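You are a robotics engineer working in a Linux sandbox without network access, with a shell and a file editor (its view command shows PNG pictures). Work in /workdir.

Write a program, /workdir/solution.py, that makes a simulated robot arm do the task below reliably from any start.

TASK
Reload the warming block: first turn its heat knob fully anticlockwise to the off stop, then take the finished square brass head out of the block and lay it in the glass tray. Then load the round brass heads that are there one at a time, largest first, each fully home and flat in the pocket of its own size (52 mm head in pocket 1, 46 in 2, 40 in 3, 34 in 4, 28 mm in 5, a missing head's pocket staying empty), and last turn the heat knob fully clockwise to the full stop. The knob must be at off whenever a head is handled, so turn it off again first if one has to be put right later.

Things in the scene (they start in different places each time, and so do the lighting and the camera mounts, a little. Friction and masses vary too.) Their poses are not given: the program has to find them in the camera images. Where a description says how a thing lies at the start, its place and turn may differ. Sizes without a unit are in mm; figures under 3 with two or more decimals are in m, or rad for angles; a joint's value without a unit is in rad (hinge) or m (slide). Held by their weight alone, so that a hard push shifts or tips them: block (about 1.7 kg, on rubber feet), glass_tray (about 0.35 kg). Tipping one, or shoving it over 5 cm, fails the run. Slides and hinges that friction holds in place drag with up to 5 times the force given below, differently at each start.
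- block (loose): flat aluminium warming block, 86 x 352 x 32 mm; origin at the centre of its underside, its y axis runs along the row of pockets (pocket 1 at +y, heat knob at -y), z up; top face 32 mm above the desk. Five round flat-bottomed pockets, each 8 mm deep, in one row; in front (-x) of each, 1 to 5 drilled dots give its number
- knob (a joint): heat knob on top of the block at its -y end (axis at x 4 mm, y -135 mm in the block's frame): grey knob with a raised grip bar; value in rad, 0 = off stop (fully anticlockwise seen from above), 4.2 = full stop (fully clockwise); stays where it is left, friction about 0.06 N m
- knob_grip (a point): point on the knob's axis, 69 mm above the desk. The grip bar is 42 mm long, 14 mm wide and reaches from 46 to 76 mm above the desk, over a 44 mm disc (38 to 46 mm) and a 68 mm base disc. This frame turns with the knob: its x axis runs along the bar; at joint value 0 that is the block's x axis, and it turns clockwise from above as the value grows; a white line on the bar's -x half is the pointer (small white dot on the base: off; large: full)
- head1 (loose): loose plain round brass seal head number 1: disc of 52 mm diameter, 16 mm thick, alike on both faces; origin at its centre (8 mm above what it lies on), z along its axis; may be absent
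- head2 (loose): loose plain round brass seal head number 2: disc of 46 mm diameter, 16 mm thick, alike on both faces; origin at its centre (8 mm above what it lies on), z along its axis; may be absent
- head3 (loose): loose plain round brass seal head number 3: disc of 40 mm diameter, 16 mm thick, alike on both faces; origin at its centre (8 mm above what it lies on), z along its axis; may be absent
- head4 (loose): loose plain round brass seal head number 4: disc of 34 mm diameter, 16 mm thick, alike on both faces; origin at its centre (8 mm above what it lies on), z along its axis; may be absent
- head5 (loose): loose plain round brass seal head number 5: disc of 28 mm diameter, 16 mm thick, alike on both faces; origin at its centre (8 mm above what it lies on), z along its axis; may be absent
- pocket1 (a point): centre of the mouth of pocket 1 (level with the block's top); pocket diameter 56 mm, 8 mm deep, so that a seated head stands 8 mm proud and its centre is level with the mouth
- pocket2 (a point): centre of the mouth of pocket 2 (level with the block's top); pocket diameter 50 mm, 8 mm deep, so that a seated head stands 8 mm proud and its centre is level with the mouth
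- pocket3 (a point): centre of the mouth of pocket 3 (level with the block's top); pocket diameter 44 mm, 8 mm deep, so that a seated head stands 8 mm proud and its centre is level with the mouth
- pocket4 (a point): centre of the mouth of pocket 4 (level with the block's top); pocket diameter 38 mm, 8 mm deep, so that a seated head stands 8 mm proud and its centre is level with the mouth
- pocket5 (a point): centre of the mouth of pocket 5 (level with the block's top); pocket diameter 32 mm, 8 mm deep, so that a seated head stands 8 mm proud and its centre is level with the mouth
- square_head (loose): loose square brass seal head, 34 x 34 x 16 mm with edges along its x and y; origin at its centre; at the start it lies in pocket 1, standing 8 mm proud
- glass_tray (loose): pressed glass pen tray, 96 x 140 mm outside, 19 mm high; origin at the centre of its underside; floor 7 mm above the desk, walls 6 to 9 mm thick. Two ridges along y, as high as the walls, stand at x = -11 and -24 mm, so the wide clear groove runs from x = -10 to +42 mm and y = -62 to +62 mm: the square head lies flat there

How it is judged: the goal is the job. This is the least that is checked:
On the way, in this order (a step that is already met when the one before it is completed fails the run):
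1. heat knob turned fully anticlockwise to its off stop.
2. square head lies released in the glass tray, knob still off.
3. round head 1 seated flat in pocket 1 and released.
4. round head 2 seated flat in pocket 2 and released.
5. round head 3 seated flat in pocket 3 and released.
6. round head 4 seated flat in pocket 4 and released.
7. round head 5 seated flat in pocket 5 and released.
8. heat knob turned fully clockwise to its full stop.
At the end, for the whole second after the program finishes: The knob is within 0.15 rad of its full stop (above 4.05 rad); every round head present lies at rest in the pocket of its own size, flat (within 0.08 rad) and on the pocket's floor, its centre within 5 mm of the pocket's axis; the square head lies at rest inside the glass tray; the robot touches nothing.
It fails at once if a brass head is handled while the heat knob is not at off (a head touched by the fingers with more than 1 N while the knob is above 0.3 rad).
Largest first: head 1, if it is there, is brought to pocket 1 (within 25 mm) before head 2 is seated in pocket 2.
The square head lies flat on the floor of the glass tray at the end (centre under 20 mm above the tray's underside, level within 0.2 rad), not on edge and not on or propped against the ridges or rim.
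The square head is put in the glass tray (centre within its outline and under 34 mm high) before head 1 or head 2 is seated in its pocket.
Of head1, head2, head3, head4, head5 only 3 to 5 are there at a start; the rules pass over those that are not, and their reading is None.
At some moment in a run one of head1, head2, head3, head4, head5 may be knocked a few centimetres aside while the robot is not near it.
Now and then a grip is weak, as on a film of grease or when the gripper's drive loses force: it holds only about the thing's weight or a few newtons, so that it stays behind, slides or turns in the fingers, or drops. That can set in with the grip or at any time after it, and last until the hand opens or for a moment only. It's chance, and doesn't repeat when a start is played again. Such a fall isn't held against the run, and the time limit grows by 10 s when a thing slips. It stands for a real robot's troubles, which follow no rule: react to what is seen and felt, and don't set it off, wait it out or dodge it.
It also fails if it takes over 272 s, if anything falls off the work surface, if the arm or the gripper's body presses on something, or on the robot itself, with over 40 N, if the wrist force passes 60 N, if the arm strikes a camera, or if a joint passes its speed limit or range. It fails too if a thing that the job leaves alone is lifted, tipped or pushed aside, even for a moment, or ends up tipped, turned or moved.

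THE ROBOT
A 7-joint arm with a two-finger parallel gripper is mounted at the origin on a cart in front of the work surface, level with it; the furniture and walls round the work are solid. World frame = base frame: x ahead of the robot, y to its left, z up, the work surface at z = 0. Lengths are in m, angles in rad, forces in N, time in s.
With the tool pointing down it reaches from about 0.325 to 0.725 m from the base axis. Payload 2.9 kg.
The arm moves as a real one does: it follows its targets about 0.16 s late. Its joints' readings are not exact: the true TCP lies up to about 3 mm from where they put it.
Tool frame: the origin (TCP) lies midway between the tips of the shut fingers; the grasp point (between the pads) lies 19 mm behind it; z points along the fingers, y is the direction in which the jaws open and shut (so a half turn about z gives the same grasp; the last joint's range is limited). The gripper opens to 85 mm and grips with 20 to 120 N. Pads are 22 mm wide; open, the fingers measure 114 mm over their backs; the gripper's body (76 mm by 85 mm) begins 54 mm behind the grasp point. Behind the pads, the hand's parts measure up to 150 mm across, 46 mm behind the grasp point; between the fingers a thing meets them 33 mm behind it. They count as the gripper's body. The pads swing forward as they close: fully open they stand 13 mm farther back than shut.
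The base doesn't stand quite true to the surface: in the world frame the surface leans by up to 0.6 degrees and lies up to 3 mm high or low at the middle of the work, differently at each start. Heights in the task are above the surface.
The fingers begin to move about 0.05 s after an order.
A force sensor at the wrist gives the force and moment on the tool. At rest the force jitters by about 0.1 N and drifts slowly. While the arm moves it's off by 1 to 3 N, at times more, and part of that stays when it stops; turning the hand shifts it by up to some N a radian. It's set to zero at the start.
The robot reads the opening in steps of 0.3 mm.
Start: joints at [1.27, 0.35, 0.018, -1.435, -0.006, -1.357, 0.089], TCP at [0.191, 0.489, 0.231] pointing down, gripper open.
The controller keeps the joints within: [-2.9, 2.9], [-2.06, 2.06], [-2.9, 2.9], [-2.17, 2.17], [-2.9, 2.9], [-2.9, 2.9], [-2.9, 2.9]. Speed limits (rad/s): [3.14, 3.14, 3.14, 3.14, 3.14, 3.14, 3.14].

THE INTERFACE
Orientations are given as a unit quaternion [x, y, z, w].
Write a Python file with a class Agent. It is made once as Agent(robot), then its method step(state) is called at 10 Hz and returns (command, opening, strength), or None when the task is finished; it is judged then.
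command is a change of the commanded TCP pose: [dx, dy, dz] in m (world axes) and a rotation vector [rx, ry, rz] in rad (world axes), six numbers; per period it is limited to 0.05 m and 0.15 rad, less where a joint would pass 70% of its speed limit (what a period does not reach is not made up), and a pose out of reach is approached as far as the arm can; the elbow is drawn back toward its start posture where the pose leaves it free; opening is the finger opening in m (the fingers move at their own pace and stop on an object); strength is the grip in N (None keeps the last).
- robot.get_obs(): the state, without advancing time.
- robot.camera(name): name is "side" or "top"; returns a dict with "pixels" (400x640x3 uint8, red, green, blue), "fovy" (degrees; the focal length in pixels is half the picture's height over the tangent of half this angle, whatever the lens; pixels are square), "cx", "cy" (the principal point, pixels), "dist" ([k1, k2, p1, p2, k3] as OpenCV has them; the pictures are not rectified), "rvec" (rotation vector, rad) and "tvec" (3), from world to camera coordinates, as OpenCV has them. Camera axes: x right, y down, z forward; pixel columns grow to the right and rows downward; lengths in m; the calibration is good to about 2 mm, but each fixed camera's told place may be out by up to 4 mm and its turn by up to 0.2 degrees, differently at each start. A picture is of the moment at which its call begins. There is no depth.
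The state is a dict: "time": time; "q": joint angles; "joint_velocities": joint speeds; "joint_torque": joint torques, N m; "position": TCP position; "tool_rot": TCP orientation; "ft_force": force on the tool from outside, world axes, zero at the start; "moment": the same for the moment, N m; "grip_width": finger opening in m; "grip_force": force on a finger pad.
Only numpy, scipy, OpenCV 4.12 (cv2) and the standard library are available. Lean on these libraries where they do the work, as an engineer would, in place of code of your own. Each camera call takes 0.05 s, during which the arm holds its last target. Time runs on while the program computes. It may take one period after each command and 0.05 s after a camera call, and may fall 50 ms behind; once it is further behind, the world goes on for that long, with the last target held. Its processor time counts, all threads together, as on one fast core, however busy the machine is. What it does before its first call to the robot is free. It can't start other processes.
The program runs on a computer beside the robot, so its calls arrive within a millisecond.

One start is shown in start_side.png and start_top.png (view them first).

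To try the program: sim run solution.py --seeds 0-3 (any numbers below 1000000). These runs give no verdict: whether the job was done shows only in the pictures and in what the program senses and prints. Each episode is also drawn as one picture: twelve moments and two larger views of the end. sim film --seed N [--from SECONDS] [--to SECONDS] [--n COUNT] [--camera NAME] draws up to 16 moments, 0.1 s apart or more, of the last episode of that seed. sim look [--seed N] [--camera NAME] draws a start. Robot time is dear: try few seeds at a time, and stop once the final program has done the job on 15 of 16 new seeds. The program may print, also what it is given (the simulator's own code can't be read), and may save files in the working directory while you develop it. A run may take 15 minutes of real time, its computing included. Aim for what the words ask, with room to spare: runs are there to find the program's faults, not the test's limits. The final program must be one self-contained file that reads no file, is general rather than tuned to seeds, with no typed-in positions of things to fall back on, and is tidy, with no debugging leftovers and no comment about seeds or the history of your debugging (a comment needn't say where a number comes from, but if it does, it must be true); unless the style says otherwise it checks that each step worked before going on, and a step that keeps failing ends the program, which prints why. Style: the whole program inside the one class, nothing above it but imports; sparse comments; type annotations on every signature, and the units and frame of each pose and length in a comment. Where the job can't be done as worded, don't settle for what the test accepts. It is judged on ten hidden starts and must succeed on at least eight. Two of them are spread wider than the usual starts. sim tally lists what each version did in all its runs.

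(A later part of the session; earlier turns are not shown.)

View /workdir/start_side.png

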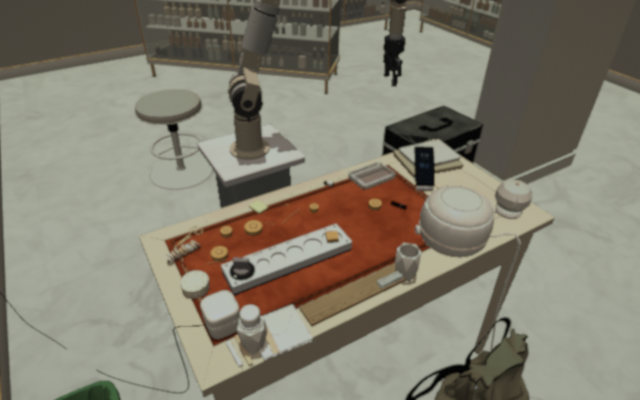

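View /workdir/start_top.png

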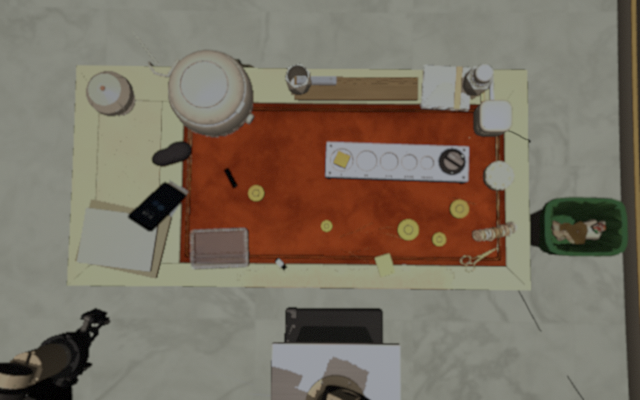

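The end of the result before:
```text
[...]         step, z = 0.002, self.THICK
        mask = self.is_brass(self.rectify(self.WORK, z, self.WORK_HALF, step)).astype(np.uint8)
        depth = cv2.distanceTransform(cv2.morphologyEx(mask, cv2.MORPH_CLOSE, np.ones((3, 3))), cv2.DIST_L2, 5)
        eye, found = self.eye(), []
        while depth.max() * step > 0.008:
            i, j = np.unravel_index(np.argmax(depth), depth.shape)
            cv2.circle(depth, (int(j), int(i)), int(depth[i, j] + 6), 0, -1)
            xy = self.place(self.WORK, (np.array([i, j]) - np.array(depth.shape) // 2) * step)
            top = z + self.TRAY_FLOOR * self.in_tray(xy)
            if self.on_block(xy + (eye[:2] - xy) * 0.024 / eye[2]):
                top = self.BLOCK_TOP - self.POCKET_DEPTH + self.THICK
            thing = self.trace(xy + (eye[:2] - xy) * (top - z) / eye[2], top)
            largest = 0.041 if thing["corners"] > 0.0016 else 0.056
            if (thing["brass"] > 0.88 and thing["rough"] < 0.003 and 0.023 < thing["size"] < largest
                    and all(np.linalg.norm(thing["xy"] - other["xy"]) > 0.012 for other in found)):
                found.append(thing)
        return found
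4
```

```bash
cd /workdir && cat -n solution.py | sed -n 1,420p
```

```bash
cd /workdir && cat -n solution.py | sed -n 420,900p; cat ed.py; cat dbg_tail.py; sim tally
```

```text
     1	from collections.abc import Callable, Generator
     2	from typing import Any
     3	
     4	import cv2
     5	import numpy as np
     6	from scipy.ndimage import map_coordinates
     7	from scipy.optimize import least_squares, linear_sum_assignment, nnls
     8	
     9	
    10	class Agent:
    11	    """Reloads the warming block: look, do the first thing still to be done, check it, look again.
    12	
    13	    Lengths are in m, angles in rad, forces in N, moments in N m. A planar pose is (x, y, yaw).
    14	    Picture frame: the world as the top camera's calibration has it, heights taken from the desk.
    15	    Arm frame: the world as the joints' readings have it. The map between them is learnt by touch.
    16	    The tool always points down; its yaw is that of its x axis, and the jaws close across it.
    17	    """
    18	
    19	    class Retry(Exception):
    20	        """A step went wrong and can be tried again after a fresh look."""
    21	
    22	    Motion = Generator[None, None, Any]  # yields once per control period
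    23	
    24	    DT = 0.1  # s
    25	    START = np.array([0.1907, 0.4891, 0.2313])  # m, arm frame: TCP at the start, clear of the top camera's view
    26	    WORK = np.array([0.5, 0.0, 0.0])  # planar pose, picture frame: middle of the area searched
    27	    WORK_HALF = (0.236, 0.48)  # m, picture frame: its half sizes
    28	    TRAVEL = 0.12  # m, arm frame: TCP height for travel, above the knob
    29	    SENSOR = 0.197  # m, tool frame: the force sensor lies this far behind the TCP
    30	
    31	    BLOCK_HALF = (0.043, 0.176)  # m, block frame
    32	    BLOCK_TOP = 0.032  # m above the desk
    33	    POCKET_Y = {1: 0.137, 2: 0.075, 3: 0.019, 4: -0.031, 5: -0.075}  # m, block frame, at x = 0
    34	    POCKET_DEPTH = 0.008  # m
    35	    KNOB = np.array([0.004, -0.135])  # m, block frame
    36	    KNOB_GRIP = 0.058  # m above the desk: finger tips on the bar
    37	    KNOB_FULL = 4.2  # rad
    38	    TRAY_HALF = (0.048, 0.070)  # m, tray frame
    39	    TRAY_FLOOR = 0.007  # m above the desk
    40	    TRAY_TOP = 0.019  # m above the desk
    41	    GROOVE_X = 0.016  # m, tray frame: middle of the wide groove
    42	    GROOVE_HALF = (0.026, 0.062)  # m, tray frame
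    43	
    44	    SQUARE = 0  # the square head's number; the round ones are 1 to 5
    45	    SIZE = {0: 0.034, 1: 0.052, 2: 0.046, 3: 0.040, 4: 0.034, 5: 0.028}  # m
    46	    THICK = 0.016  # m
    47	    BITE = 0.0068  # m: how far the finger tips reach down a head's side
    48	    TRIES = 6
    49	
    50	    def __init__(self, robot: Any) -> None:
    51	        self.robot = robot
    52	        self.state: dict = {}
    53	        self.pos = self.START.copy()  # m, arm frame: where the TCP should be
    54	        self.yaw = 0.0
    55	        self.sent = np.zeros(4)  # arm frame: x, y, z and yaw commanded so far
    56	        self.opening = 0.0  # m
    57	        self.strength = 20.0
    58	        self.holding: float | None = None  # m: width of the head in the hand
    59	
    60	        self.cam: dict = {}
    61	        self.image = np.zeros(0)
    62	        self.white = np.ones(3, np.float32)
    63	        self.block = np.zeros(3)  # planar pose, picture frame
    64	        self.tray = np.zeros(3)  # planar pose, picture frame
    65	        self.heads: dict[int, dict | None] = {}  # outline of each head there is, None while it is out of sight
    66	        self.home: set[int] = set()  # heads felt to lie where they belong
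    67	        self.knob_stop: float | None = None  # the stop at which the knob was left
    68	
    69	        self.ties: list[tuple[np.ndarray, float]] = []  # linear equations for the warp
    70	        self.warp = np.zeros(6)  # m: affine correction from picture frame to arm frame
    71	        self.desk: list[np.ndarray] = []  # m, arm frame: points of the desk, from touches on heads
    72	        self.job = self.run()
    73	
    74	    def step(self, state: dict) -> tuple[list[float], float, float] | None:
    75	        self.state = state
    76	        try:
    77	            next(self.job)
    78	        except StopIteration:
    79	            return None
    80	        except RuntimeError as reason:
    81	            print(f"Stopped: {reason}")
    82	            return None
    83	        change = np.append(self.pos, self.yaw) - self.sent
    84	        change[:3] *= min(1.0, 0.049 / max(np.linalg.norm(change[:3]), 1e-9))
    85	        change[3] = np.clip(change[3], -0.145, 0.145)
    86	        self.sent += change
    87	        return [*change[:3], 0.0, 0.0, change[3]], self.opening, self.strength
    88	
    89	    # ---------------------------------------------------------------- the job
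    90	
    91	    def run(self) -> Motion:
    92	        self.yaw = self.tool_yaw()
    93	        self.sent = np.append(self.pos, self.yaw)
    94	        self.survey()
    95	        tries: dict[str, int] = {}
    96	        trouble = ""
    97	        while True:
    98	            number = min(set(self.heads) - self.home, default=None)
    99	            stop = self.KNOB_FULL if number is None else 0.0
   100	            if self.knob_stop != stop:
   101	                name, action = f"turning the knob to {'full' if stop else 'off'}", self.turn_knob(stop)
   102	            elif number is not None:
   103	                name, action = f"moving {f'head {number}' if number else 'the square head'}", self.move_head(number)
   104	            else:
   105	                print("Done: square head in the tray, round heads seated, knob at full.")
   106	                return
   107	            tries[name] = tries.get(name, 0) + 1
   108	            if tries[name] > self.TRIES:
   109	                raise RuntimeError(f"{name} keeps failing: {trouble}")
   110	            try:
   111	                yield from action
   112	            except self.Retry as reason:
   113	                trouble = str(reason)
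   114	                print(f"{self.state['time']:.1f} s, {name}: {trouble}")
   115	                yield from self.recover()
   116	
   117	    def recover(self) -> Motion:
   118	        self.pos = self.tcp()
   119	        holding, self.holding = self.holding, None
   120	        try:
   121	            if holding and self.state["grip_width"] > holding - 0.003:
   122	                yield from self.rise(0.002)
   123	                yield from self.touch(-0.01, speed=0.015)
   124	            if self.opening < self.state["grip_width"] - 0.002:
   125	                yield from self.release()
   126	            yield from self.rise(0.004)
   127	            yield from self.look()
   128	            if self.SQUARE not in self.home:
   129	                self.tray = self.find_tray(self.tray, 0.12, 0.35)
   130	        except self.Retry as reason:
   131	            raise RuntimeError(f"can't get clear: {reason}") from reason
   132	
   133	    def turn_knob(self, stop: float) -> Motion:
   134	        way = -1.0 if stop else 1.0  # sense in which the tool's yaw runs
   135	        if self.knob_stop is None:
   136	            value = self.read_knob()
   137	            to_go = (way * (value - stop) + 0.1) % np.pi - 0.1  # the nearer of the two readings the bar allows
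   138	        else:
   139	            value, to_go = self.knob_stop, self.KNOB_FULL
   140	        self.knob_stop = None
   141	        bar = self.block[2] - value
   142	        centre = self.to_arm(self.place(self.block, self.KNOB))
   143	        level = self.desk_z(centre)
   144	        azimuth = np.arctan2(centre[1], centre[0])
   145	        track: list[np.ndarray] = []  # planar poses of the tool on the bar, arm frame
   146	        for _ in range(3):
   147	            yaw = max(self.like_yaws(bar, centre),
   148	                      key=lambda a: min(2.5 - way * (a - azimuth), to_go + 0.3) - 0.05 * abs(a - self.yaw))
   149	            self.opening, self.strength = 0.044, 25.0
   150	            yield from self.move([*centre, level + (0.095 if track else self.TRAVEL)], yaw)
   151	            yield from self.move([*centre, level + 0.088], speed=0.15)
   152	            yield from self.settle(0.002)
   153	            yield from self.lower(level + self.KNOB_GRIP, 0.04)
   154	            yield from self.settle(0.002)
   155	            at_stop = yield from self.twist(way, yaw + way * to_go, track)
   156	            bar, centre = self.tool_yaw(), self.tcp()[:2]
   157	            to_go = (to_go - way * (bar - yaw) + 0.2) % np.pi - 0.2
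   158	            self.opening = 0.044
   159	            yield from self.wait(0.3)
   160	            yield from self.move([*centre, level + 0.095], speed=0.15)
   161	            if at_stop:
   162	                break
   163	            yield from self.settle(0.008, axes=[2])
   164	        else:
   165	            raise self.Retry("no stop was felt")
   166	        yield from self.look()
   167	        if abs(self.wrap(self.read_knob() - stop, np.pi)) > 0.17:
   168	            raise self.Retry("the knob isn't seen at its stop")
   169	        self.knob_stop = stop
   170	
   171	        # All through the turn the knob's axis lay midway between the pads.
   172	        axis = self.place(self.block, self.KNOB)
   173	        for x, y, yaw in track[::max(1, len(track) // 5)]:
   174	            across = self.turn(yaw)[:, 1]
   175	            self.learn(across @ self.basis(axis), across @ ((x, y) - axis))
   176	
   177	    def grip_bar(self, zero: np.ndarray) -> Motion:
   178	        """Close slowly on the bar, moving with the first pad to touch so that the block stays put."""
   179	        gripped = 0
   180	        for _ in range(60):
   181	            force = (self.wrench() - zero)[:2]
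   182	            self.pos[:2] += 1e-4 * (force - np.clip(force, -1.2, 1.2))
   183	            centred = np.linalg.norm(force) < 3.5
   184	            if centred:
   185	                self.opening = max(self.opening - 0.002, 0.0)
   186	            gripped += self.state["grip_force"] > 12
   187	            if gripped >= (3 if centred else 12):
   188	                break
   189	            yield
   190	        self.opening = 0.0
   191	        if abs(self.state["grip_width"] - 0.014) > 0.003:
   192	            raise self.Retry("the bar isn't held")
   193	
   194	    def twist(self, way: float, stop_yaw: float, track: list[np.ndarray]) -> Motion:
   195	        """Grip the bar and turn toward stop_yaw. True at the stop; False at the wrist's limit or well past stop_yaw."""
   196	        zero = yield from self.average(3)
   197	        yield from self.grip_bar(zero)
   198	        anchor = self.tcp()
   199	
   200	        def give_way() -> None:
   201	            force = self.wrench()[:3] - zero[:3] - (0, 0, 7.0)  # leaning on the knob keeps the block down
   202	            self.pos = anchor + np.clip(self.tcp() + 1.8e-4 * force - anchor, (-0.012, -0.012, -0.003), (0.012, 0.012, 0.004))
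   203	
   204	        for _ in range(4):
   205	            give_way()
   206	            yield
   207	        drag = 0.3
   208	        torques: list[float] = []
   209	        while True:
   210	            give_way()
   211	            yaw, torque = self.tool_yaw(), -way * (self.wrench()[5] - zero[5])
   212	            if torque > drag + 0.22:
   213	                self.yaw = yaw - way * 0.02
   214	                if way * (stop_yaw - yaw) > 0.1:
   215	                    raise self.Retry("the knob jams away from its stop")
   216	                yield from self.wait(0.2)
   217	                return True
   218	            if self.state["grip_width"] > 0.018:
   219	                raise self.Retry("the bar forced the fingers open")
   220	            torques.append(torque)
   221	            if len(torques) > 8:
   222	                drag = float(np.clip(np.median(torques[3:]), 0.0, 0.4))
   223	            if not track or abs(yaw - track[-1][2]) > 0.05:
   224	                track.append(np.append(self.tcp()[:2], yaw))
   225	            ahead = way * (stop_yaw - self.yaw)
   226	            if ahead < -0.3 or -way * self.state["q"][6] + abs(self.yaw - yaw) > 2.65:
   227	                for _ in range(3):
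   228	                    yield
   229	                    give_way()
   230	                return False
   231	            self.yaw += way * min(np.clip(0.3 * (ahead - 0.02), 0.015, 0.08), 0.015 * len(torques))
   232	            yield
   233	
   234	    def move_head(self, number: int) -> Motion:
   235	        head = self.heads[number]
   236	        if head is None:
   237	            yield from self.topple(number)
   238	            raise self.Retry("it stood on its edge and was pushed over")
   239	        top = yield from self.feel_top(number, head)
   240	        proud = top - self.desk_z(self.tcp()[:2]) - head["top"]
   241	        if self.seen_home(number) and proud < 0.003:
   242	            yield from self.confirm(number)
   243	            return
   244	        grip = yield from self.pick(number, head, top, tilted=proud > 0.003 and self.over_hollow(number, head["xy"]))
   245	        left = yield from self.put(number, grip)
   246	        yield from self.confirm(number)
   247	
   248	        # The head lay midway between the pads, and kept its place along them.
   249	        seen, picked = self.heads[number]["xy"], grip["pose"]
   250	        along, across = self.turn(left[2]).T
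   251	        first = self.turn(picked[2])[:, 0]
   252	        for row, value in ((across @ self.basis(seen), across @ (left[:2] - seen)),
   253	                           (along @ self.basis(seen) - first @ self.basis(head["xy"]),
   254	                            along @ (left[:2] - seen) - first @ (picked[:2] - head["xy"]))):
   255	            if not grip["tilted"] and abs(row @ self.warp - value) < 0.004:
   256	                self.learn(row, value)
   257	
   258	    def confirm(self, number: int) -> Motion:
   259	        self.home.add(number)
   260	        yield from self.rise(0.001)
   261	        yield from self.look()
   262	        if number not in self.home:
   263	            raise self.Retry("it isn't seen in its place")
   264	
   265	    def topple(self, number: int) -> Motion:
   266	        """Push over a head that stands on its edge, toward the freer side."""
   267	        size = self.SIZE[number]
   268	        pose = self.find_upright(size)
   269	        if pose is None:
   270	            raise self.Retry("it is out of sight")
   271	        things = (np.argwhere(self.clutter(pose[:2], 0.09, 0.002)) - 45) * 0.002 @ self.turn(pose[2])
   272	        beside = things[(np.abs(things[:, 0]) < size / 2 + 0.005) & (np.abs(things[:, 1]) > 0.016), 1]
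   273	        push = self.turn(pose[2])[:, 1] * (1 if np.sum(1 / beside) < 0 else -1)
   274	        spot = self.to_arm(pose[:2])
   275	        base = self.BLOCK_TOP if self.on_block(pose[:2]) else self.TRAY_FLOOR * self.in_tray(pose[:2])
   276	        height = self.desk_z(spot) + base + 0.75 * size
   277	        self.opening = 0.0
   278	        yield from self.move([*spot - 0.034 * push, self.TRAVEL], self.like_yaws(pose[2], spot)[0])
   279	        yield from self.lower(height, 0.04)
   280	        yield from self.move([*spot + 0.006 * push, height], speed=0.03)
   281	        yield from self.wait(0.5)
   282	
   283	    def feel_top(self, number: int, head: dict) -> Motion:
   284	        """Touch the head with shut fingers, turned ready to grip; returns its top's height (m, arm frame)."""
   285	        spot = self.to_arm(head["xy"])
   286	        expected = self.desk_z(spot) + head["top"]
   287	        prefer = self.tray[2] if self.in_tray(head["xy"]) else self.block[2] + np.pi / 2
   288	        yaw = self.like_yaws(self.clear_yaw(number, head["xy"], prefer, head["yaw"]), spot)[0]
   289	        self.opening, self.strength = 0.0, 40.0
   290	        yield from self.move([*spot, self.TRAVEL], yaw)
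   291	        flat_on_desk = head["top"] == self.THICK and head["rough"] < 0.0008
   292	        yield from self.move([*spot, expected + (0.011 if flat_on_desk else 0.022)], speed=0.18)
   293	        top, _ = yield from self.touch(expected - 0.011)
   294	        return top
   295	
   296	    def pick(self, number: int, head: dict, top: float, tilted: bool) -> Motion:
   297	        """Grip the upper half of the head under the fingers, or as low as its hollow allows if it lies tilted.
   298	
   299	        Returns the tool's planar pose (arm frame) and, in the tool frame (m), how far the head's
   300	        centre lies along the pads and how far its underside hangs below the TCP.
   301	        """
   302	        size, spot = self.SIZE[number], self.to_arm(head["xy"])
   303	        tips, bottom = top - self.BITE, top - self.THICK
   304	        if tilted:
   305	            brim = self.TRAY_TOP if self.in_tray(head["xy"]) else self.BLOCK_TOP
   306	            tips, bottom = self.desk_z(spot) + np.array([brim + 0.002, head["top"] - self.THICK])
   307	        yield from self.rise(0.001)
   308	        self.opening = size + 0.018
   309	        yield from self.wait(0.4)
   310	        yield from self.settle(0.002)
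   311	        yield from self.lower(tips - self.swing(size), 0.025)
   312	        zero = self.wrench()[2]
   313	        for _ in range(30):
   314	            if self.wrench()[2] - zero > 8:  # the pads swing forward as they close and have met something
   315	                self.pos[2] += 0.0008
   316	            elif self.opening > size + 0.003:
   317	                self.opening -= 0.004
   318	            else:
   319	                break
   320	            yield
   321	        yield from self.settle(0.001, axes=[2])
   322	        self.opening = 0.0
   323	        yield from self.wait(0.1)
   324	        tcp, yaw = self.tcp(), self.tool_yaw()
   325	        yield from self.wait(0.2)
   326	        width = self.state["grip_width"]
   327	        if not -0.0045 < width - size < 0.006:  # gripping at the tips bends the fingers a little
   328	            raise self.Retry(f"the fingers closed to {width * 1e3:.0f} mm")
   329	        self.holding = min(width, size - 0.001)
   330	        if not self.desk:
   331	            self.desk.append(np.append(spot, top - head["top"]))
   332	        return {"pose": np.append(tcp[:2], yaw), "off_centre": self.turn(yaw)[:, 0] @ (spot - tcp[:2]),
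   333	                "hang": tcp[2] - bottom, "tilted": tilted}
   334	
   335	    def put(self, number: int, grip: dict) -> Motion:
   336	        """Lay the held head in its place and feel that it lies flat; returns the tool's planar pose at release."""
   337	        if number == self.SQUARE:
   338	            target = self.place(self.tray, (self.GROOVE_X, -0.008 * np.sign(self.tray[1])))
   339	            floor, yaw = self.TRAY_FLOOR, self.tray[2]
   340	        else:
   341	            target = self.pocket(number)
   342	            floor, yaw = self.BLOCK_TOP - self.POCKET_DEPTH, self.clear_yaw(number, target, self.block[2] + np.pi / 2)
   343	        yaw = self.like_yaws(yaw, target)[0]
   344	        spot = self.to_arm(target) - self.turn(yaw)[:, 0] * grip["off_centre"]
   345	        level = self.desk_z(spot)
   346	        rest = level + floor + grip["hang"]  # m, arm frame: TCP height with the head on the floor
   347	        yield from self.carry(spot, yaw, grip["hang"])
   348	        if number == self.SQUARE:
   349	            yield from self.move([*spot, rest + 0.022], speed=0.15)
   350	            yield from self.touch(rest - 0.018, gate=(rest + 0.016, 0.002))
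   351	        else:
   352	            yield from self.insert(spot, rest, grip["hang"])
   353	        yield from self.wait(0.2)
   354	        left, floor_error = np.append(self.tcp()[:2], self.tool_yaw()), self.tcp()[2] - rest
   355	        yield from self.release()
   356	
   357	        expected = level + floor + self.THICK
   358	        yield from self.rise(0.002)
   359	        yield from self.move([*left[:2], expected + 0.014], speed=0.06)
   360	        yield from self.settle(0.003, axes=[2])
   361	        self.opening = 0.0
   362	        yield from self.wait(0.2)
   363	        top, _ = yield from self.touch(expected - 0.009)
   364	        proud = top - expected
   365	        desk_higher_here = number == self.SQUARE and proud < 0.007 and abs(proud - floor_error) < 0.002
   366	        if proud > 0.003 and not desk_higher_here:
   367	            raise self.Retry(f"it stands {proud * 1e3:.0f} mm too high")
   368	        self.desk.append(np.append(left[:2], level + proud))
   369	        return left
   370	
   371	    def carry(self, spot: np.ndarray, yaw: float, hang: float) -> Motion:
   372	        """Carry the head to above spot (arm frame), low unless the knob is near the way."""
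   373	        start = self.pos[:2].copy()
   374	        knob = self.to_arm(self.place(self.block, self.KNOB))
   375	        near_knob = np.linalg.norm(np.linspace(start, spot, 40) - knob, axis=1).min() < 0.075
   376	        height = self.desk_z(spot) + hang + (0.092 if near_knob else 0.062)
   377	        yield from self.rise(0.005)
   378	        yield from self.move([*start, height], speed=0.15)
   379	        yield from self.move([*spot, height], yaw, speed=0.25, straight=True)
   380	
   381	    def insert(self, spot: np.ndarray, rest: float, hang: float) -> Motion:
   382	        """Lower the head into its pocket; where it lands on the rim, step away from the point of contact."""
   383	        rim = rest + self.POCKET_DEPTH
   384	        yield from self.move([*spot, rim + 0.009], speed=0.12)
   385	        stride, last = 0.0025, np.zeros(2)
   386	        landings: list[np.ndarray] = []
   387	        for _ in range(7):
   388	            height, zero = yield from self.touch(rest - 0.008, gate=(rim + 0.004, 0.0007))
   389	            landings.append(self.tcp())
   390	            rim = max(rim, height)  # a head that has slid in the fingers meets the rim sooner
   391	            if height < rim - 0.0045 or len(landings) == 7:
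   392	                return
   393	            deepest = min(landings, key=lambda landing: landing[2])
   394	            if deepest[2] < rim - 0.0055:
   395	                spot = deepest[:2]
   396	            else:
   397	                fx, fy, _, mx, my, _ = (yield from self.average(3)) - zero
   398	                lever = self.SENSOR + hang
   399	                away = np.array([my + lever * fx, lever * fy - mx])
   400	                away /= np.linalg.norm(away)
   401	                if away @ last < -0.5:
   402	                    stride = max(0.6 * stride, 0.0012)
   403	                spot, last = self.tcp()[:2] + stride * away, away
   404	            yield from self.rise(0.001)
   405	            yield from self.move([*spot, rim + 0.008], speed=0.04)
   406	            yield from self.wait(0.2)
   407	
   408	    # ---------------------------------------------------------------- motion
   409	
   410	    def tcp(self) -> np.ndarray:
   411	        return np.array(self.state["position"], float)
   412	
   413	    def tool_yaw(self) -> float:
   414	        x, y = self.state["tool_rot"][:2]
   415	        return self.yaw + self.wrap(2 * np.arctan2(y, x) - self.yaw, 2 * np.pi)
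   416	
   417	    def wrench(self) -> np.ndarray:
   418	        return np.concatenate([self.state["ft_force"], self.state["moment"]])
   419	
   420	    def like_yaws(self, yaw: float, xy: np.ndarray) -> list[float]:
```

```text
   420	    def like_yaws(self, yaw: float, xy: np.ndarray) -> list[float]:
   421	        """Yaws of the same grasp that the wrist can take at xy, nearest first."""
   422	        azimuth = np.arctan2(xy[1], xy[0])
   423	        yaws = [a for a in yaw + np.pi * np.arange(-3, 4) if abs(a - azimuth) < 2.4]
   424	        return sorted(yaws, key=lambda a: abs(a - self.yaw))
   425	
   426	    @staticmethod
   427	    def swing(width: float) -> float:
   428	        """How far (m) the finger tips stand behind the TCP at an opening."""
   429	        return 0.0572 - np.sqrt(0.0575 ** 2 - (width / 2 - 0.0057) ** 2)
   430	
   431	    def tick(self) -> Motion:
   432	        yield
   433	        if self.holding and self.state["grip_width"] < self.holding - 0.004:
   434	            raise self.Retry("it slipped from the fingers")
   435	
   436	    def wait(self, seconds: float) -> Motion:
   437	        for _ in range(round(seconds / self.DT)):
   438	            yield from self.tick()
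   439	
   440	    def average(self, periods: int) -> Motion:
   441	        total = np.zeros(6)
   442	        for _ in range(periods):
   443	            yield from self.tick()
   444	            total += self.wrench()
   445	        return total / periods
   446	
   447	    def move(self, goal: list[float] | np.ndarray, yaw: float | None = None, speed: float = 0.42,
   448	             straight: bool = False) -> Motion:
   449	        """Move the TCP to goal (m, arm frame), on an arc round the base unless told to go straight."""
   450	        ends = np.array([[*self.pos, self.yaw], [*goal, self.yaw if yaw is None else yaw]])
   451	        path = np.linspace(*ends, 50)
   452	        if straight:
   453	            path[1:-1, :2] *= np.maximum(1.0, 0.37 / np.linalg.norm(path[1:-1, :2], axis=1, keepdims=True))
   454	        else:
   455	            radius = np.linspace(*np.hypot(ends[:, 0], ends[:, 1]), 50)
   456	            azimuth = np.linspace(*np.arctan2(ends[:, 1], ends[:, 0]), 50)
   457	            path[:, 0], path[:, 1] = radius * np.cos(azimuth), radius * np.sin(azimuth)
   458	        length = np.linalg.norm(np.diff(path[:, :3], axis=0), axis=1).sum()
   459	        periods = max(1, int(np.ceil(max(length / speed, abs(ends[1, 3] - ends[0, 3]) / 1.3) / self.DT)))
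   460	        pace = np.convolve(np.ones(periods), np.ones(int(np.clip(periods // 2, 1, 5))))
   461	        zero = self.wrench()[:3]
   462	        for share in np.cumsum(pace) / pace.sum():
   463	            pose = np.array([np.interp(share, np.linspace(0, 1, 50), column) for column in path.T])
   464	            self.pos, self.yaw = pose[:3], float(pose[3])
   465	            yield from self.tick()
   466	            force = self.wrench()[:3]
   467	            if min(np.linalg.norm(force - zero), np.linalg.norm(force)) > 20:
   468	                raise self.Retry("the hand ran into something")
   469	
   470	    def settle(self, tolerance: float, axes: list[int] | None = None) -> Motion:
   471	        """Wait until the TCP stays within tolerance (m) of its goal, by default in x and y."""
   472	        axes = axes or [0, 1]
   473	        close = 0
   474	        for period in range(40):
   475	            error = (self.pos - self.tcp())[axes]
   476	            close = close + 1 if np.linalg.norm(error) < tolerance else 0
   477	            if close >= 2:
   478	                return
   479	            if period == 25 and np.linalg.norm(error) > 0.004:  # part of a command was dropped
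   480	                self.sent[axes] -= error
   481	            yield from self.tick()
   482	        if np.linalg.norm(error) > 0.004:
   483	            raise self.Retry("the arm doesn't reach its goal")
   484	
   485	    def rise(self, distance: float) -> Motion:
   486	        """Come up by distance (m), gently: the joints break free one by one and would jerk the hand aside."""
   487	        start = self.tcp()[2]
   488	        self.pos[2] = start + 0.002
   489	        for _ in range(30):
   490	            self.pos[2] += 0.0015 if self.pos[2] < start + distance + 0.003 else 0.0005
   491	            yield from self.tick()
   492	            if self.tcp()[2] > start + distance:
   493	                return
   494	
   495	    def lower(self, height: float, speed: float) -> Motion:
   496	        """Go down to height (m, arm frame), where nothing should be in the way."""
   497	        zero = self.wrench()[2]
   498	        for _ in range(40):
   499	            self.pos[2] = max(height, self.pos[2] - speed * self.DT)
   500	            yield from self.tick()
   501	            if self.wrench()[2] - zero > 5:
   502	                raise self.Retry("a finger landed on something")
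   503	            if self.pos[2] == height and self.tcp()[2] < height + 0.002:
   504	                return
   505	
   506	    def touch(self, lowest: float, speed: float = 0.012, gate: tuple[float, float] = (0.0, 1.0)) -> Motion:
   507	        """Go down until something is felt; returns the TCP's height there and the wrench felt before.
   508	
   509	        Heights are in m, arm frame. gate is a height and a side error (m) that must be met in passing it.
   510	        """
   511	        free = [self.wrench()]
   512	        held_up = 0
   513	        while self.wrench()[2] - np.median(free[-10:], axis=0)[2] < (2.5 if len(free) > 3 else 6.0):
   514	            tcp = self.tcp()
   515	            if tcp[2] < lowest or self.pos[2] < lowest - 0.01:
   516	                raise self.Retry("nothing was felt where it should be")
   517	            free.append(self.wrench())
   518	            astray = abs(self.pos[2] - gate[0]) < 0.002 and np.linalg.norm(tcp[:2] - self.pos[:2]) > gate[1]
   519	            held_up += astray
   520	            self.pos[2] -= (0.001 if astray and held_up < 20 else speed) * self.DT
   521	            yield from self.tick()
   522	        self.pos[2] = self.tcp()[2]
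   523	        return float(self.pos[2]), np.mean(free[-7:-1] or free, axis=0)
   524	
   525	    def release(self) -> Motion:
   526	        self.holding = None
   527	        self.opening = min(self.state["grip_width"] + 0.014, 0.085)
   528	        yield from self.wait(0.3)
   529	
   530	    def look(self) -> Motion:
   531	        yield from self.move([*self.pos[:2], max(self.pos[2], self.TRAVEL - 0.01)], speed=0.2)
   532	        yield from self.move(self.START, np.pi / 2)
   533	        yield from self.wait(0.1)
   534	        self.shoot()
   535	        self.block = self.fit_block(self.block)
   536	        self.match_heads()
   537	        self.home = {number for number in self.home if self.seen_home(number)}
   538	
   539	    # ---------------------------------------------------------------- geometry
   540	
   541	    @staticmethod
   542	    def turn(angle: float) -> np.ndarray:
   543	        return np.array([[np.cos(angle), -np.sin(angle)], [np.sin(angle), np.cos(angle)]])
   544	
   545	    @staticmethod
   546	    def wrap(angle: float, period: float) -> float:
   547	        return (angle + period / 2) % period - period / 2
   548	
   549	    def place(self, pose: np.ndarray, point: np.ndarray | tuple[float, float]) -> np.ndarray:
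   550	        return pose[:2] + np.asarray(point) @ self.turn(pose[2]).T
   551	
   552	    def local(self, pose: np.ndarray, point: np.ndarray) -> np.ndarray:
   553	        return (point - pose[:2]) @ self.turn(pose[2])
   554	
   555	    def pocket(self, number: int) -> np.ndarray:
   556	        return self.place(self.block, (0.0, self.POCKET_Y[number]))
   557	
   558	    def on_block(self, xy: np.ndarray) -> bool:
   559	        return bool(np.all(np.abs(self.local(self.block, xy)) < self.BLOCK_HALF))
   560	
   561	    def in_tray(self, xy: np.ndarray) -> bool:
   562	        return bool(np.all(np.abs(self.local(self.tray, xy)) < self.TRAY_HALF))
   563	
   564	    def over_hollow(self, number: int, xy: np.ndarray) -> bool:
   565	        """Whether a head at xy (picture frame) can have tipped into the tray or an empty pocket."""
   566	        return self.in_tray(xy) or any(
   567	            n not in self.home and self.SIZE[n] >= self.SIZE[number]
   568	            and np.linalg.norm(xy - self.pocket(n)) < self.SIZE[n] / 2 for n in self.POCKET_Y)
   569	
   570	    def basis(self, xy: np.ndarray) -> np.ndarray:
   571	        return np.kron(np.eye(2), [1.0, *(xy - self.WORK[:2]) / 0.3])
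   572	
   573	    def to_arm(self, xy: np.ndarray) -> np.ndarray:
   574	        return xy + self.basis(xy) @ self.warp
   575	
   576	    def learn(self, row: np.ndarray, value: float) -> None:
   577	        """Add the equation row @ warp = value (m) and refit the warp."""
   578	        self.ties.append((row, value))
   579	        rows, values = (np.array(column) for column in zip(*self.ties))
   580	        spread = np.tile([0.006, 0.0013, 0.0013], 2)
   581	        self.warp = least_squares(lambda w: np.append((rows @ w - values) / 0.0007, w / spread), self.warp,
   582	                                  loss="soft_l1", x_scale=spread).x
   583	
   584	    def desk_z(self, xy: np.ndarray) -> float:
   585	        """Height of the desk (m, arm frame): that of the nearest touch."""
   586	        return float(min(self.desk, key=lambda p: np.linalg.norm(p[:2] - xy))[2]) if self.desk else 0.0
   587	
   588	    # ---------------------------------------------------------------- the scene
   589	
   590	    def survey(self) -> None:
   591	        self.shoot()
   592	        self.block = self.find_block()
   593	        self.tray = self.find_tray(self.WORK, 0.56, 1.54)
   594	        self.match_heads()
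   595	        if self.SQUARE not in self.heads or len(self.heads) < 4:
   596	            raise RuntimeError("the square head and at least three round ones should be seen")
   597	
   598	    def match_heads(self) -> None:
   599	        """Give each known head the outline that suits it best; a clean outline left over is a new head."""
   600	        def misfit(number: int, outline: dict) -> float:
   601	            size, corners = (0.0368, 0.0021) if number == self.SQUARE else (self.SIZE[number] - 0.0006, 0.0)
   602	            return abs(outline["size"] - size) + 2.5 * abs(outline["corners"] - corners) + outline["rough"]
   603	
   604	        outlines, numbers = self.find_brass(), list(self.heads)
   605	        costs = np.array([[misfit(n, o) for o in outlines] for n in numbers]).reshape(len(numbers), len(outlines))
   606	        pairs = dict(zip(*linear_sum_assignment(np.minimum(costs, 0.012))))
   607	        self.heads = {n: outlines[pairs[i]] if i in pairs and costs[i, pairs[i]] < 0.012 else None
   608	                      for i, n in enumerate(numbers)}
   609	        for outline in outlines:
   610	            number = min(self.SIZE, key=lambda n: misfit(n, outline))
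   611	            taken = any(outline is head for head in self.heads.values())
   612	            if not taken and number not in self.heads and misfit(number, outline) < 0.004:
   613	                self.heads[number] = outline
   614	
   615	    def seen_home(self, number: int) -> bool:
   616	        head = self.heads[number]
   617	        if head is None:
   618	            return False
   619	        if number == self.SQUARE:
   620	            room = np.subtract(self.GROOVE_HALF, self.SIZE[number] / 2 - 0.0015)
   621	            return bool(np.all(np.abs(self.local(self.tray, head["xy"]) - (self.GROOVE_X, 0)) < room))
   622	        return bool(np.linalg.norm(head["xy"] - self.pocket(number)) < 0.0038)
   623	
   624	    def clutter(self, xy: np.ndarray, half: float, step: float) -> np.ndarray:
   625	        """Mask round xy (picture frame) of all that is neither the red mat nor the desk's plain border."""
   626	        view = self.rectify(self.WORK, 0.008, (0.4, 0.6), step)
   627	        mat = (view[..., 1] < 0.42 * view[..., 0]) & (view[..., 2] < 0.3 * view[..., 0])
   628	        contour = max(cv2.findContours(mat.astype(np.uint8), cv2.RETR_EXTERNAL, cv2.CHAIN_APPROX_SIMPLE)[0],
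   629	                      key=cv2.contourArea)
   630	        outside = np.ones(mat.shape, np.uint8)
   631	        cv2.fillConvexPoly(outside, np.round(cv2.boxPoints(cv2.minAreaRect(contour))).astype(np.int32), 0)
   632	        beyond = cv2.distanceTransform(outside, cv2.DIST_L2, 3) * step
   633	        within = cv2.distanceTransform(1 - outside, cv2.DIST_L2, 3) * step
   634	        border = np.median(view[(beyond > 0.006) & (beyond < 0.03)], axis=0)
   635	        odd = np.abs(np.log(view / border)).max(axis=-1) > 0.4
   636	        dark = view[..., 0] < 0.25 * np.median(view[mat][:, 0])
   637	        mask = ((within > 0.005) & (dark | ~mat)) | ((beyond > 0.005) & odd)
   638	        middle = (xy - self.WORK[:2]) / step + np.array(mask.shape) // 2
   639	        side = 2 * round(half / step) + 1
   640	        return cv2.getRectSubPix(mask.astype(np.float32), (side, side), (float(middle[1]), float(middle[0]))) > 0.5
   641	
   642	    def clear_yaw(self, number: int, xy: np.ndarray, prefer: float, square_yaw: float = 0.0) -> float:
   643	        """Tool yaw for a head at xy (picture frame) that leaves the fingers and the hand the most room."""
   644	        step, half, radius = 0.002, 0.09, self.SIZE[number] / 2
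   645	        grid = np.moveaxis(np.mgrid[-45:46, -45:46] * step, 0, -1)
   646	        own = 0.026 if number == self.SQUARE else radius
   647	        off_block = (np.abs(self.local(self.block, grid + xy)) - self.BLOCK_HALF).max(axis=-1)
   648	        high = self.clutter(xy, half, step) & (np.linalg.norm(grid, axis=-1) > own + 0.006) & (off_block > 0.014)
   649	        low = high.copy() if self.on_block(xy) else high | (off_block < 0)
   650	        on_tray = self.local(self.tray, grid + xy)
   651	        high &= np.any(np.abs(on_tray) > np.add(self.TRAY_HALF, 0.006), axis=-1)
   652	        low &= np.any(np.abs(on_tray - (self.GROOVE_X, 0)) > self.GROOVE_HALF, axis=-1)
   653	        for other, head in self.heads.items():
   654	            if other != number and head is not None:
   655	                distance = np.linalg.norm(grid + xy - head["xy"], axis=-1) - head["size"] / 2
   656	                low |= distance < 0
   657	                high &= distance > 0.006
   658	        knob = np.linalg.norm(grid + xy - self.place(self.block, self.KNOB), axis=-1)
   659	        low |= knob < 0.034
   660	        high |= knob < 0.022
   661	
   662	        def cost(yaw: float) -> float:
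   663	            along, across = np.abs(np.moveaxis(grid @ self.turn(yaw), -1, 0))
   664	            finger = np.hypot(np.maximum(along - 0.011, 0), np.maximum(np.abs(across - radius - 0.012) - 0.012, 0))
   665	            room = finger[low].min(initial=0.01)
   666	            hand = ((along < 0.025) & (across < radius + 0.047)) | ((along < 0.043) & (across < 0.048))
   667	            return (1 - room / 0.01 + 4 * np.mean(low[finger == 0]) + 4 * np.mean(high[hand])
   668	                    + 0.12 * abs(self.wrap(yaw - prefer, np.pi)))
< truncated lines 250-293 >
...	                best, best_pose = float(values[peak]), np.append(self.place(frame, line[list(peak)]), yaw)
   713	        return best_pose, best
   714	
   715	    def find_block(self) -> np.ndarray:
   716	        def grey_bar(view: np.ndarray) -> np.ndarray:
   717	            grey = np.minimum(view[..., 2] / (view[..., 0] + 0.02), 0.7)
   718	            return cv2.blur(grey, (69, 17)) - cv2.blur(grey, (77, 25))
   719	
   720	        pose, _ = self.search(self.BLOCK_TOP, np.arange(-1.56, 1.57, 0.06), 0.005, self.WORK, 0.5, grey_bar)
   721	        ends = [np.append(self.place(pose, side * self.KNOB), 0.0) for side in (1, -1)]
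   722	        knob_end, far_end = (np.percentile(self.rectify(end, self.BLOCK_TOP, (0.03, 0.03), 0.002)[..., 0], 30)
   723	                             for end in ends)
   724	        if knob_end > far_end:
   725	            pose[2] -= np.copysign(np.pi, pose[2])
   726	        pose = self.fit_block(pose)
   727	        middle = self.rectify(pose, self.BLOCK_TOP, (0.035, 0.1), 0.002)
   728	        self.white = np.median(middle.reshape(-1, 3), axis=0)
   729	        return pose
   730	
   731	    def fit_block(self, pose: np.ndarray) -> np.ndarray:
   732	        """Refine the block's pose on the four edges of its top face, which blur shifts outward all alike."""
   733	        step, (hx, hy) = 0.0005, self.BLOCK_HALF
   734	        for reach in (0.014, 0.007, 0.004):
   735	            blue = self.rectify(pose, self.BLOCK_TOP, (hx + 0.02, hy + 0.02), step)[..., 2]
   736	            rows, misses = [], []
   737	            for axis, edge, stations in ((0, hx, np.arange(-0.1, 0.165, 0.01)), (1, hy, np.arange(-0.024, 0.025, 0.008))):
   738	                view = blue.T if axis else blue
   739	                offsets = np.arange(-reach, reach + step / 2, step)
   740	                for side in (-1, 1):
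   741	                    across = np.round(side * (edge + offsets) / step).astype(int) + view.shape[0] // 2
   742	                    for along in stations:
   743	                        j = round(along / step) + view.shape[1] // 2
   744	                        fall = -np.gradient(view[across, j - 8:j + 9].mean(axis=1))
   745	                        weight = np.maximum(fall - 0.5 * fall.max(), 0) + 1e-9
   746	                        misses.append(side * np.average(offsets, weights=weight))
   747	                        rows.append([0, 1, along, side] if axis else [1, 0, -along, side])
   748	            rows, misses = np.array(rows), np.array(misses)
   749	            shift = least_squares(lambda s: (rows @ s - misses) * 1e3, np.zeros(4), loss="soft_l1", f_scale=0.5).x
   750	            pose = np.array([*self.place(pose, shift[:2]), pose[2] + shift[2]])
   751	        if np.median(np.abs(rows @ shift - misses)) > 0.0015:
   752	            raise RuntimeError("the block's outline can't be made out")
   753	        return pose
   754	
   755	    def find_tray(self, around: np.ndarray, half: float, twist: float) -> np.ndarray:
   756	        """The tray's pose, wholly within half (m) of a planar pose and within twist (rad) of its yaw."""
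   757	
   758	        def outline(view: np.ndarray) -> np.ndarray:
   759	            nx, ny = (round(h / 0.004) for h in self.TRAY_HALF)
   760	            gx, gy = (np.abs(g) / (np.abs(g) + 0.06) for g in np.gradient(view[..., 2] ** 0.45))
   761	            long_side, short_side = cv2.blur(gx, (2 * ny - 5, 1)), cv2.blur(gy, (1, 2 * nx - 5))
   762	            sides = np.prod([np.roll(long_side, s * nx, 0) * np.roll(short_side, s * ny, 1) for s in (-1, 1)], axis=0)
   763	            glass = cv2.blur((view[..., 2] > 0.08).astype(np.float32), (2 * ny - 3, 2 * nx - 3))
   764	            dim = cv2.blur((view[..., 2] < 0.7).astype(np.float32), (2 * ny - 3, 2 * nx - 3))
   765	            busy = cv2.blur(np.maximum(gx, gy), (2 * ny - 7, 2 * nx - 7))
   766	            return sides ** 0.25 * glass ** 4 * np.minimum(0.4 + dim, 1) * (1 - busy)
   767	
   768	        def rim(view: np.ndarray) -> np.ndarray:
   769	            total = np.zeros(view.shape[:2], np.float32)
   770	            for axis, slope in enumerate(np.gradient(view[..., 2] ** 0.45)):
   771	                slope = slope / (np.abs(slope) + 0.02)
   772	                window = (1, 71) if axis else (111, 1)
   773	                rise, edge = cv2.blur(slope, window), cv2.blur(np.abs(slope), window)
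   774	                half = round(self.TRAY_HALF[axis] * 1e3)
   775	                for s in (-1, 1):
   776	                    total += np.roll(edge, -s * half, axis) + s * np.roll(rise, -s * (half - 7), axis)
   777	            return np.pad(total[75:-75, 75:-75], 75)
   778	
   779	        pose, score = self.search(0.016, around[2] + np.arange(-twist, twist, 0.07), 0.004, around, half, outline)
   780	        if score < 0.2:
   781	            raise RuntimeError("the glass tray isn't to be seen")
   782	        return self.search(0.016, pose[2] + np.arange(-0.09, 0.091, 0.015), 0.001, pose, 0.087, rim)[0]
   783	
   784	    def read_knob(self) -> float:
   785	        """Knob value (rad) up to a half turn: the one whose drawing, freely shaded, fits the picture best."""
   786	        step, top = 0.001, 0.076
   787	        frame = np.append(self.place(self.block, self.KNOB), self.block[2])
   788	        seen = self.rectify(frame, top, (0.036, 0.036), step)[..., 1] ** 0.7
   789	        eye = self.eye()
   790	        lean = self.local(frame, eye[:2]) / (eye[2] - top)
   791	        grid = np.moveaxis(np.mgrid[-36:37, -36:37] * step, 0, -1)
   792	        levels = {z: grid - lean * (top - z) for z in (0.038, 0.046, 0.052, 0.058, 0.064, 0.07, top)}
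   793	        base, disc = (np.linalg.norm(levels[z], axis=-1) for z in (0.038, 0.046))
   794	        used = (base < 0.028) | (np.linalg.norm(grid, axis=-1) < 0.022)
   795	        values = np.linspace(0.0, np.pi, 90, endpoint=False)
   796	        errors = []
   797	        for value in values:
   798	            bar = [np.all(np.abs(levels[z] @ self.turn(-value)) < (0.021, 0.007), axis=-1) for z in list(levels)[1:]]
   799	            whole = np.any(bar, axis=0)
   800	            lines = [np.all(np.abs(grid @ self.turn(-value) + (x, 0)) < (0.009, 0.0015), axis=-1) for x in (-0.011, 0.011)]
   801	            parts = [np.ones_like(base), (base > 0.034) & ~whole, (disc < 0.022) & ~whole, whole & ~bar[-1], bar[-1], *lines]
   802	            model = np.column_stack([cv2.GaussianBlur(p.astype(np.float32), (0, 0), 2.0)[used] for p in parts])
   803	            errors.append(nnls(np.column_stack([model, -model[:, 3]]), seen[used])[1])
   804	        return float(values[np.argmin(errors)])
   805	
   806	    @staticmethod
   807	    def is_brass(colours: np.ndarray) -> np.ndarray:
   808	        """Judged by the ratios of the colours, so that it holds in shadow too."""
   809	        red, green, blue = np.moveaxis(colours, -1, 0)
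   810	        return (blue < 0.48 * green) & (green > 0.36 * red) & (green - blue > 0.04)
   811	
   812	    def trace(self, centre: np.ndarray, z: float) -> dict:
   813	        """Outline (m, picture frame) of the brass face round centre at level z.
   814	
   815	        size is its mean diameter, corners the height of its fourfold wave, rough its misfit to both.
   816	        """
   817	        step, rays = 0.0005, 48
   818	        angles = np.arange(rays) * 2 * np.pi / rays
   819	        waves = np.column_stack([np.ones(rays)] + [f(k * angles) for k in (1, 4) for f in (np.cos, np.sin)])
   820	        radii = np.arange(0.008, 0.036, step)
   821	        for _ in range(3):
   822	            view = self.rectify(np.append(centre, 0.0), z, (0.04, 0.04), step)
   823	            spots = np.array([np.outer(np.cos(angles), radii), np.outer(np.sin(angles), radii)]) / step + len(view) // 2
   824	            profile = np.stack([map_coordinates(view[..., c], spots, order=1) for c in range(3)], axis=-1)
   825	            limit = np.argmin(np.column_stack([self.is_brass(profile) | (radii < 0.011), np.zeros(rays, bool)]), axis=1)
   826	            near = np.abs(np.arange(len(radii)) - limit[:, None] + 4) <= 9
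   827	            fall = -np.gradient(profile[..., 1] - 1.2 * profile[..., 2], axis=1) * near
   828	            weight = np.maximum(fall - 0.6 * fall.max(axis=1, keepdims=True), 0) + 1e-9
   829	            edge = (weight * radii).sum(axis=1) / weight.sum(axis=1)
   830	            fit = least_squares(lambda c: (waves @ c - edge) * 1e3, [np.median(edge), 0, 0, 0, 0],
   831	                                loss="cauchy", f_scale=0.5).x
   832	            centre = centre + fit[1:3]
   833	        rough = np.percentile(np.abs(waves @ fit - edge), 70)
   834	        face = profile[:, radii < max(0.8 * fit[0], 0.009)]
   835	        return {"xy": centre, "top": z, "size": 2 * fit[0], "corners": np.hypot(*fit[3:]), "rough": rough,
   836	                "yaw": np.arctan2(fit[4], fit[3]) / 4 + np.pi / 4, "brass": np.mean(self.is_brass(face))}
   837	
   838	    def find_upright(self, size: float) -> np.ndarray | None:
   839	        """Planar pose (picture frame, x along the rim) of a head of this size that stands on its edge."""
   840	        step = 0.002
   841	        view = self.rectify(self.WORK, 0.8 * size, self.WORK_HALF, step)
   842	        mask = self.is_brass(view) & (view[..., 1] > 0.48 * view[..., 0]) & (view[..., 1] - view[..., 2] > 0.1)
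   843	        contours = cv2.findContours(mask.astype(np.uint8), cv2.RETR_EXTERNAL, cv2.CHAIN_APPROX_SIMPLE)[0]
   844	        taken = [head["xy"] for head in self.heads.values() if head is not None]
   845	        for contour in sorted(contours, key=cv2.contourArea, reverse=True):
   846	            (j, i), (length, width), degrees = cv2.minAreaRect(contour)
   847	            if length < width:
   848	                length, width, degrees = width, length, degrees + 90
   849	            xy = self.place(self.WORK, (np.array([i, j]) - np.array(mask.shape) // 2) * step)
   850	            solid = cv2.contourArea(contour) > 0.6 * length * width
   851	            length, width = length * step, width * step
   852	            fits = solid and -0.01 < length - size < 0.005 and 0.011 < width < min(0.03, 0.85 * length)
   853	            if fits and np.hypot(*xy) < 0.72 and all(np.linalg.norm(xy - other) > 0.02 for other in taken):
   854	                return np.append(xy, np.radians(90 - degrees))
   855	        return None
   856	
   857	    def find_brass(self) -> list[dict]:
   858	        step, z = 0.002, self.THICK
   859	        mask = self.is_brass(self.rectify(self.WORK, z, self.WORK_HALF, step)).astype(np.uint8)
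   860	        depth = cv2.distanceTransform(cv2.morphologyEx(mask, cv2.MORPH_CLOSE, np.ones((3, 3))), cv2.DIST_L2, 5)
   861	        eye, found = self.eye(), []
   862	        while depth.max() * step > 0.008:
   863	            i, j = np.unravel_index(np.argmax(depth), depth.shape)
   864	            cv2.circle(depth, (int(j), int(i)), int(depth[i, j] + 6), 0, -1)
   865	            xy = self.place(self.WORK, (np.array([i, j]) - np.array(depth.shape) // 2) * step)
   866	            top = z + self.TRAY_FLOOR * self.in_tray(xy)
   867	            if self.on_block(xy + (eye[:2] - xy) * 0.024 / eye[2]):
   868	                top = self.BLOCK_TOP - self.POCKET_DEPTH + self.THICK
   869	            thing = self.trace(xy + (eye[:2] - xy) * (top - z) / eye[2], top)
   870	            largest = 0.041 if thing["corners"] > 0.0016 else 0.056
   871	            if (thing["brass"] > 0.88 and thing["rough"] < 0.003 and 0.023 < thing["size"] < largest
   872	                    and all(np.linalg.norm(thing["xy"] - other["xy"]) > 0.012 for other in found)):
   873	                found.append(thing)
   874	        return found
s=open('solution.py').read()
def rep(a,b):
    global s
    assert s.count(a)==1,(s.count(a),a)
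    s=s.replace(a,b)
def between(a,b,new):
    global s
    i=s.index(a); j=s.index(b,i); s=s[:i]+new+s[j:]
def save():
    open('solution.py','w').write(s); open('dbg.py','w').write(s+open('dbg_tail.py').read())

import pickle, time as _t
Base = Agent
class Agent(Base):
    def __init__(s, r):
        super().__init__(r); s.log=[]; s.pics=[]; s.id=_t.time_ns()
    def where(s):
        g=s.job; n=[]
        while g is not None and hasattr(g,'gi_code'):
            n.append(g.gi_code.co_name); g=g.gi_yieldfrom
        return '/'.join(x for x in n[1:] if x!='tick')
    def step(s, st):
        out=super().step(st)
        s.log.append(dict(st,cmd=s.pos.copy(),yaw=s.yaw,tag=s.where(),open=s.opening))
        if out is None:
            pickle.dump(s.log,open(f'/workdir/logs/{s.id}.pkl','wb')); pickle.dump(s.pics,open(f'/workdir/logs/{s.id}.pics','wb'))
            print('log',s.id,'warp',(s.warp*1e3).round(1))
        return out
    def shoot(s):
        super().shoot(); s.pics.append((s.state['time'],s.cam))
    def match_heads(s):
        super().match_heads()
        o=[]
        for n,h in sorted(s.heads.items()):
            if h is None: o.append(f'{n}:None')
            elif n in s.home: o.append(f"{n}:home{((s.local(s.block,h['xy'])-(0,s.POCKET_Y[n]) if n else s.local(s.tray,h['xy']))*1e3).round(1)}")
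            else: o.append(f"{n}:{(h['xy']*1e3).round().astype(int)}")
        print(f"{s.state['time']:.1f} blk {(s.block*1e3).round(1)} k{s.read_knob():.2f}" if not s.home or s.knob_stop is None else f"{s.state['time']:.1f} blk {(s.block*1e3).round(1)}",' '.join(o))
    def learn(s,row,v):
        s.inn=getattr(s,'inn',[])+[round((v-row@s.warp)*1e3,1)]; super().learn(row,v)
    def insert(s,spot,rest,hang):
        t=s.state['time']; s.tt=[]
        yield from super().insert(spot,rest,hang)
        print(f"   insert {s.state['time']-t:.1f}s hang {hang*1e3:.1f} touches",[((p-[*spot,rest])*1e3).round(1).tolist() for p in s.tt],'inn',[float(x) for x in getattr(s,'inn',[])]); s.inn=[]
    def touch(s,*a,**k):
        h=yield from super().touch(*a,**k)
        s.tt=getattr(s,'tt',[])+[s.tcp()]
        return h
    def release(s):
        yield from super().release()
version 1, cap.py: 40 runs, on seeds 0-23,1012,1016,1022,1025,1032,1037,1046,1071,1077,1081,1087,1108,1117,1121; peak wrist force 1 N, highest fall 0 mm
version 2, e1.py: 1 runs, on seeds 0; peak wrist force 26 N, highest fall 0 mm
version 3, dbg.py: 1 runs, on seeds 2; peak wrist force 19 N, highest fall 0 mm
version 4, dbg.py: 1 runs, on seeds 2; peak wrist force 16 N, highest fall 0 mm
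version 5, dbg.py: 1 runs, on seeds 2; peak wrist force 19 N, highest fall 0 mm
version 6, t.py: 2 runs, on seeds 11-12; peak wrist force 19 N, highest fall 0 mm
version 7, t.py: 2 runs, on seeds 3,5; peak wrist force 33 N, highest fall 51 mm
version 8, t.py: 2 runs, on seeds 16,20; peak wrist force 43 N, highest fall 45 mm
version 9, dbg.py: 4 runs, on seeds 100-103; peak wrist force 25 N, highest fall 0 mm
The program as it stands hasn't run.
```

```bash
cd /workdir && sed -n 668,714p solution.py; awk 'length>120{print FILENAME": "FNR}' solution.py
```

```text
                    + 0.12 * abs(self.wrap(yaw - prefer, np.pi)))

        if number == self.SQUARE:
            return min((square_yaw, square_yaw + np.pi / 2), key=cost)
        return min(prefer + np.arange(24) * np.pi / 24, key=cost)

    # ---------------------------------------------------------------- vision

    def shoot(self) -> None:
        self.cam = self.robot.camera("top")
        light = (self.cam["pixels"].astype(np.float32) / 255) ** 2.2
        darkest = cv2.erode(light[..., 2], np.ones((75, 75), np.uint8))  # the mat has next to no blue but for glare
        self.image = light - 0.85 * cv2.blur(np.minimum(darkest, 0.06), (25, 25))[..., None]

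    def rectify(self, pose: np.ndarray, z: float, half: tuple[float, float], step: float) -> np.ndarray:
        """White-balanced view of the level z round a planar pose; rows run along its x, columns along its y."""
        cam = self.cam
        rot = cv2.Rodrigues(np.asarray(cam["rvec"], float))[0]
        focal = cam["pixels"].shape[0] / 2 / np.tan(np.radians(cam["fovy"]) / 2)
        lens = np.array([[focal, 0, cam["cx"]], [0, focal, cam["cy"]], [0, 0, 1]])
        nx, ny = round(half[0] / step), round(half[1] / step)
        axes = rot[:, :2] @ self.turn(pose[2]) * step
        corner = rot @ [*self.place(pose, (-nx * step, -ny * step)), z] + cam["tvec"]
        to_grid = np.linalg.inv(np.column_stack([axes[:, 1], axes[:, 0], corner]))
        maps = cv2.initUndistortRectifyMap(lens, np.asarray(cam["dist"], float), to_grid, np.eye(3),
                                           (2 * ny + 1, 2 * nx + 1), cv2.CV_32FC1)
        return np.maximum(cv2.remap(self.image, *maps, cv2.INTER_CUBIC), 1e-4) / self.white

    def eye(self) -> np.ndarray:
        """Place of the top camera (m, picture frame)."""
        return -cv2.Rodrigues(np.asarray(self.cam["rvec"], float))[0].T @ self.cam["tvec"]

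    def search(self, z: float, yaws: np.ndarray, step: float, around: np.ndarray, half: float,
               score: Callable[[np.ndarray], np.ndarray]) -> tuple[np.ndarray, float]:
        """Planar pose within the arm's reach at which a score map of the level z is highest, and that score."""
        best, best_pose = -np.inf, np.zeros(3)
        line = np.arange(-round(half / step), round(half / step) + 1) * step
        for yaw in yaws:
            frame = np.array([around[0], around[1], yaw])
            base = self.local(frame, np.zeros(2))
            radius = np.hypot(line[:, None] - base[0], line - base[1])
            values = score(self.rectify(frame, z, (half, half), step)) * ((radius > 0.3) & (radius < 0.75))
            peak = np.unravel_index(np.argmax(values), values.shape)
            if values[peak] > best:
                best, best_pose = float(values[peak]), np.append(self.place(frame, line[list(peak)]), yaw)
        return best_pose, best

solution.py: 202
solution.py: 737
solution.py: 800
solution.py: 801
```

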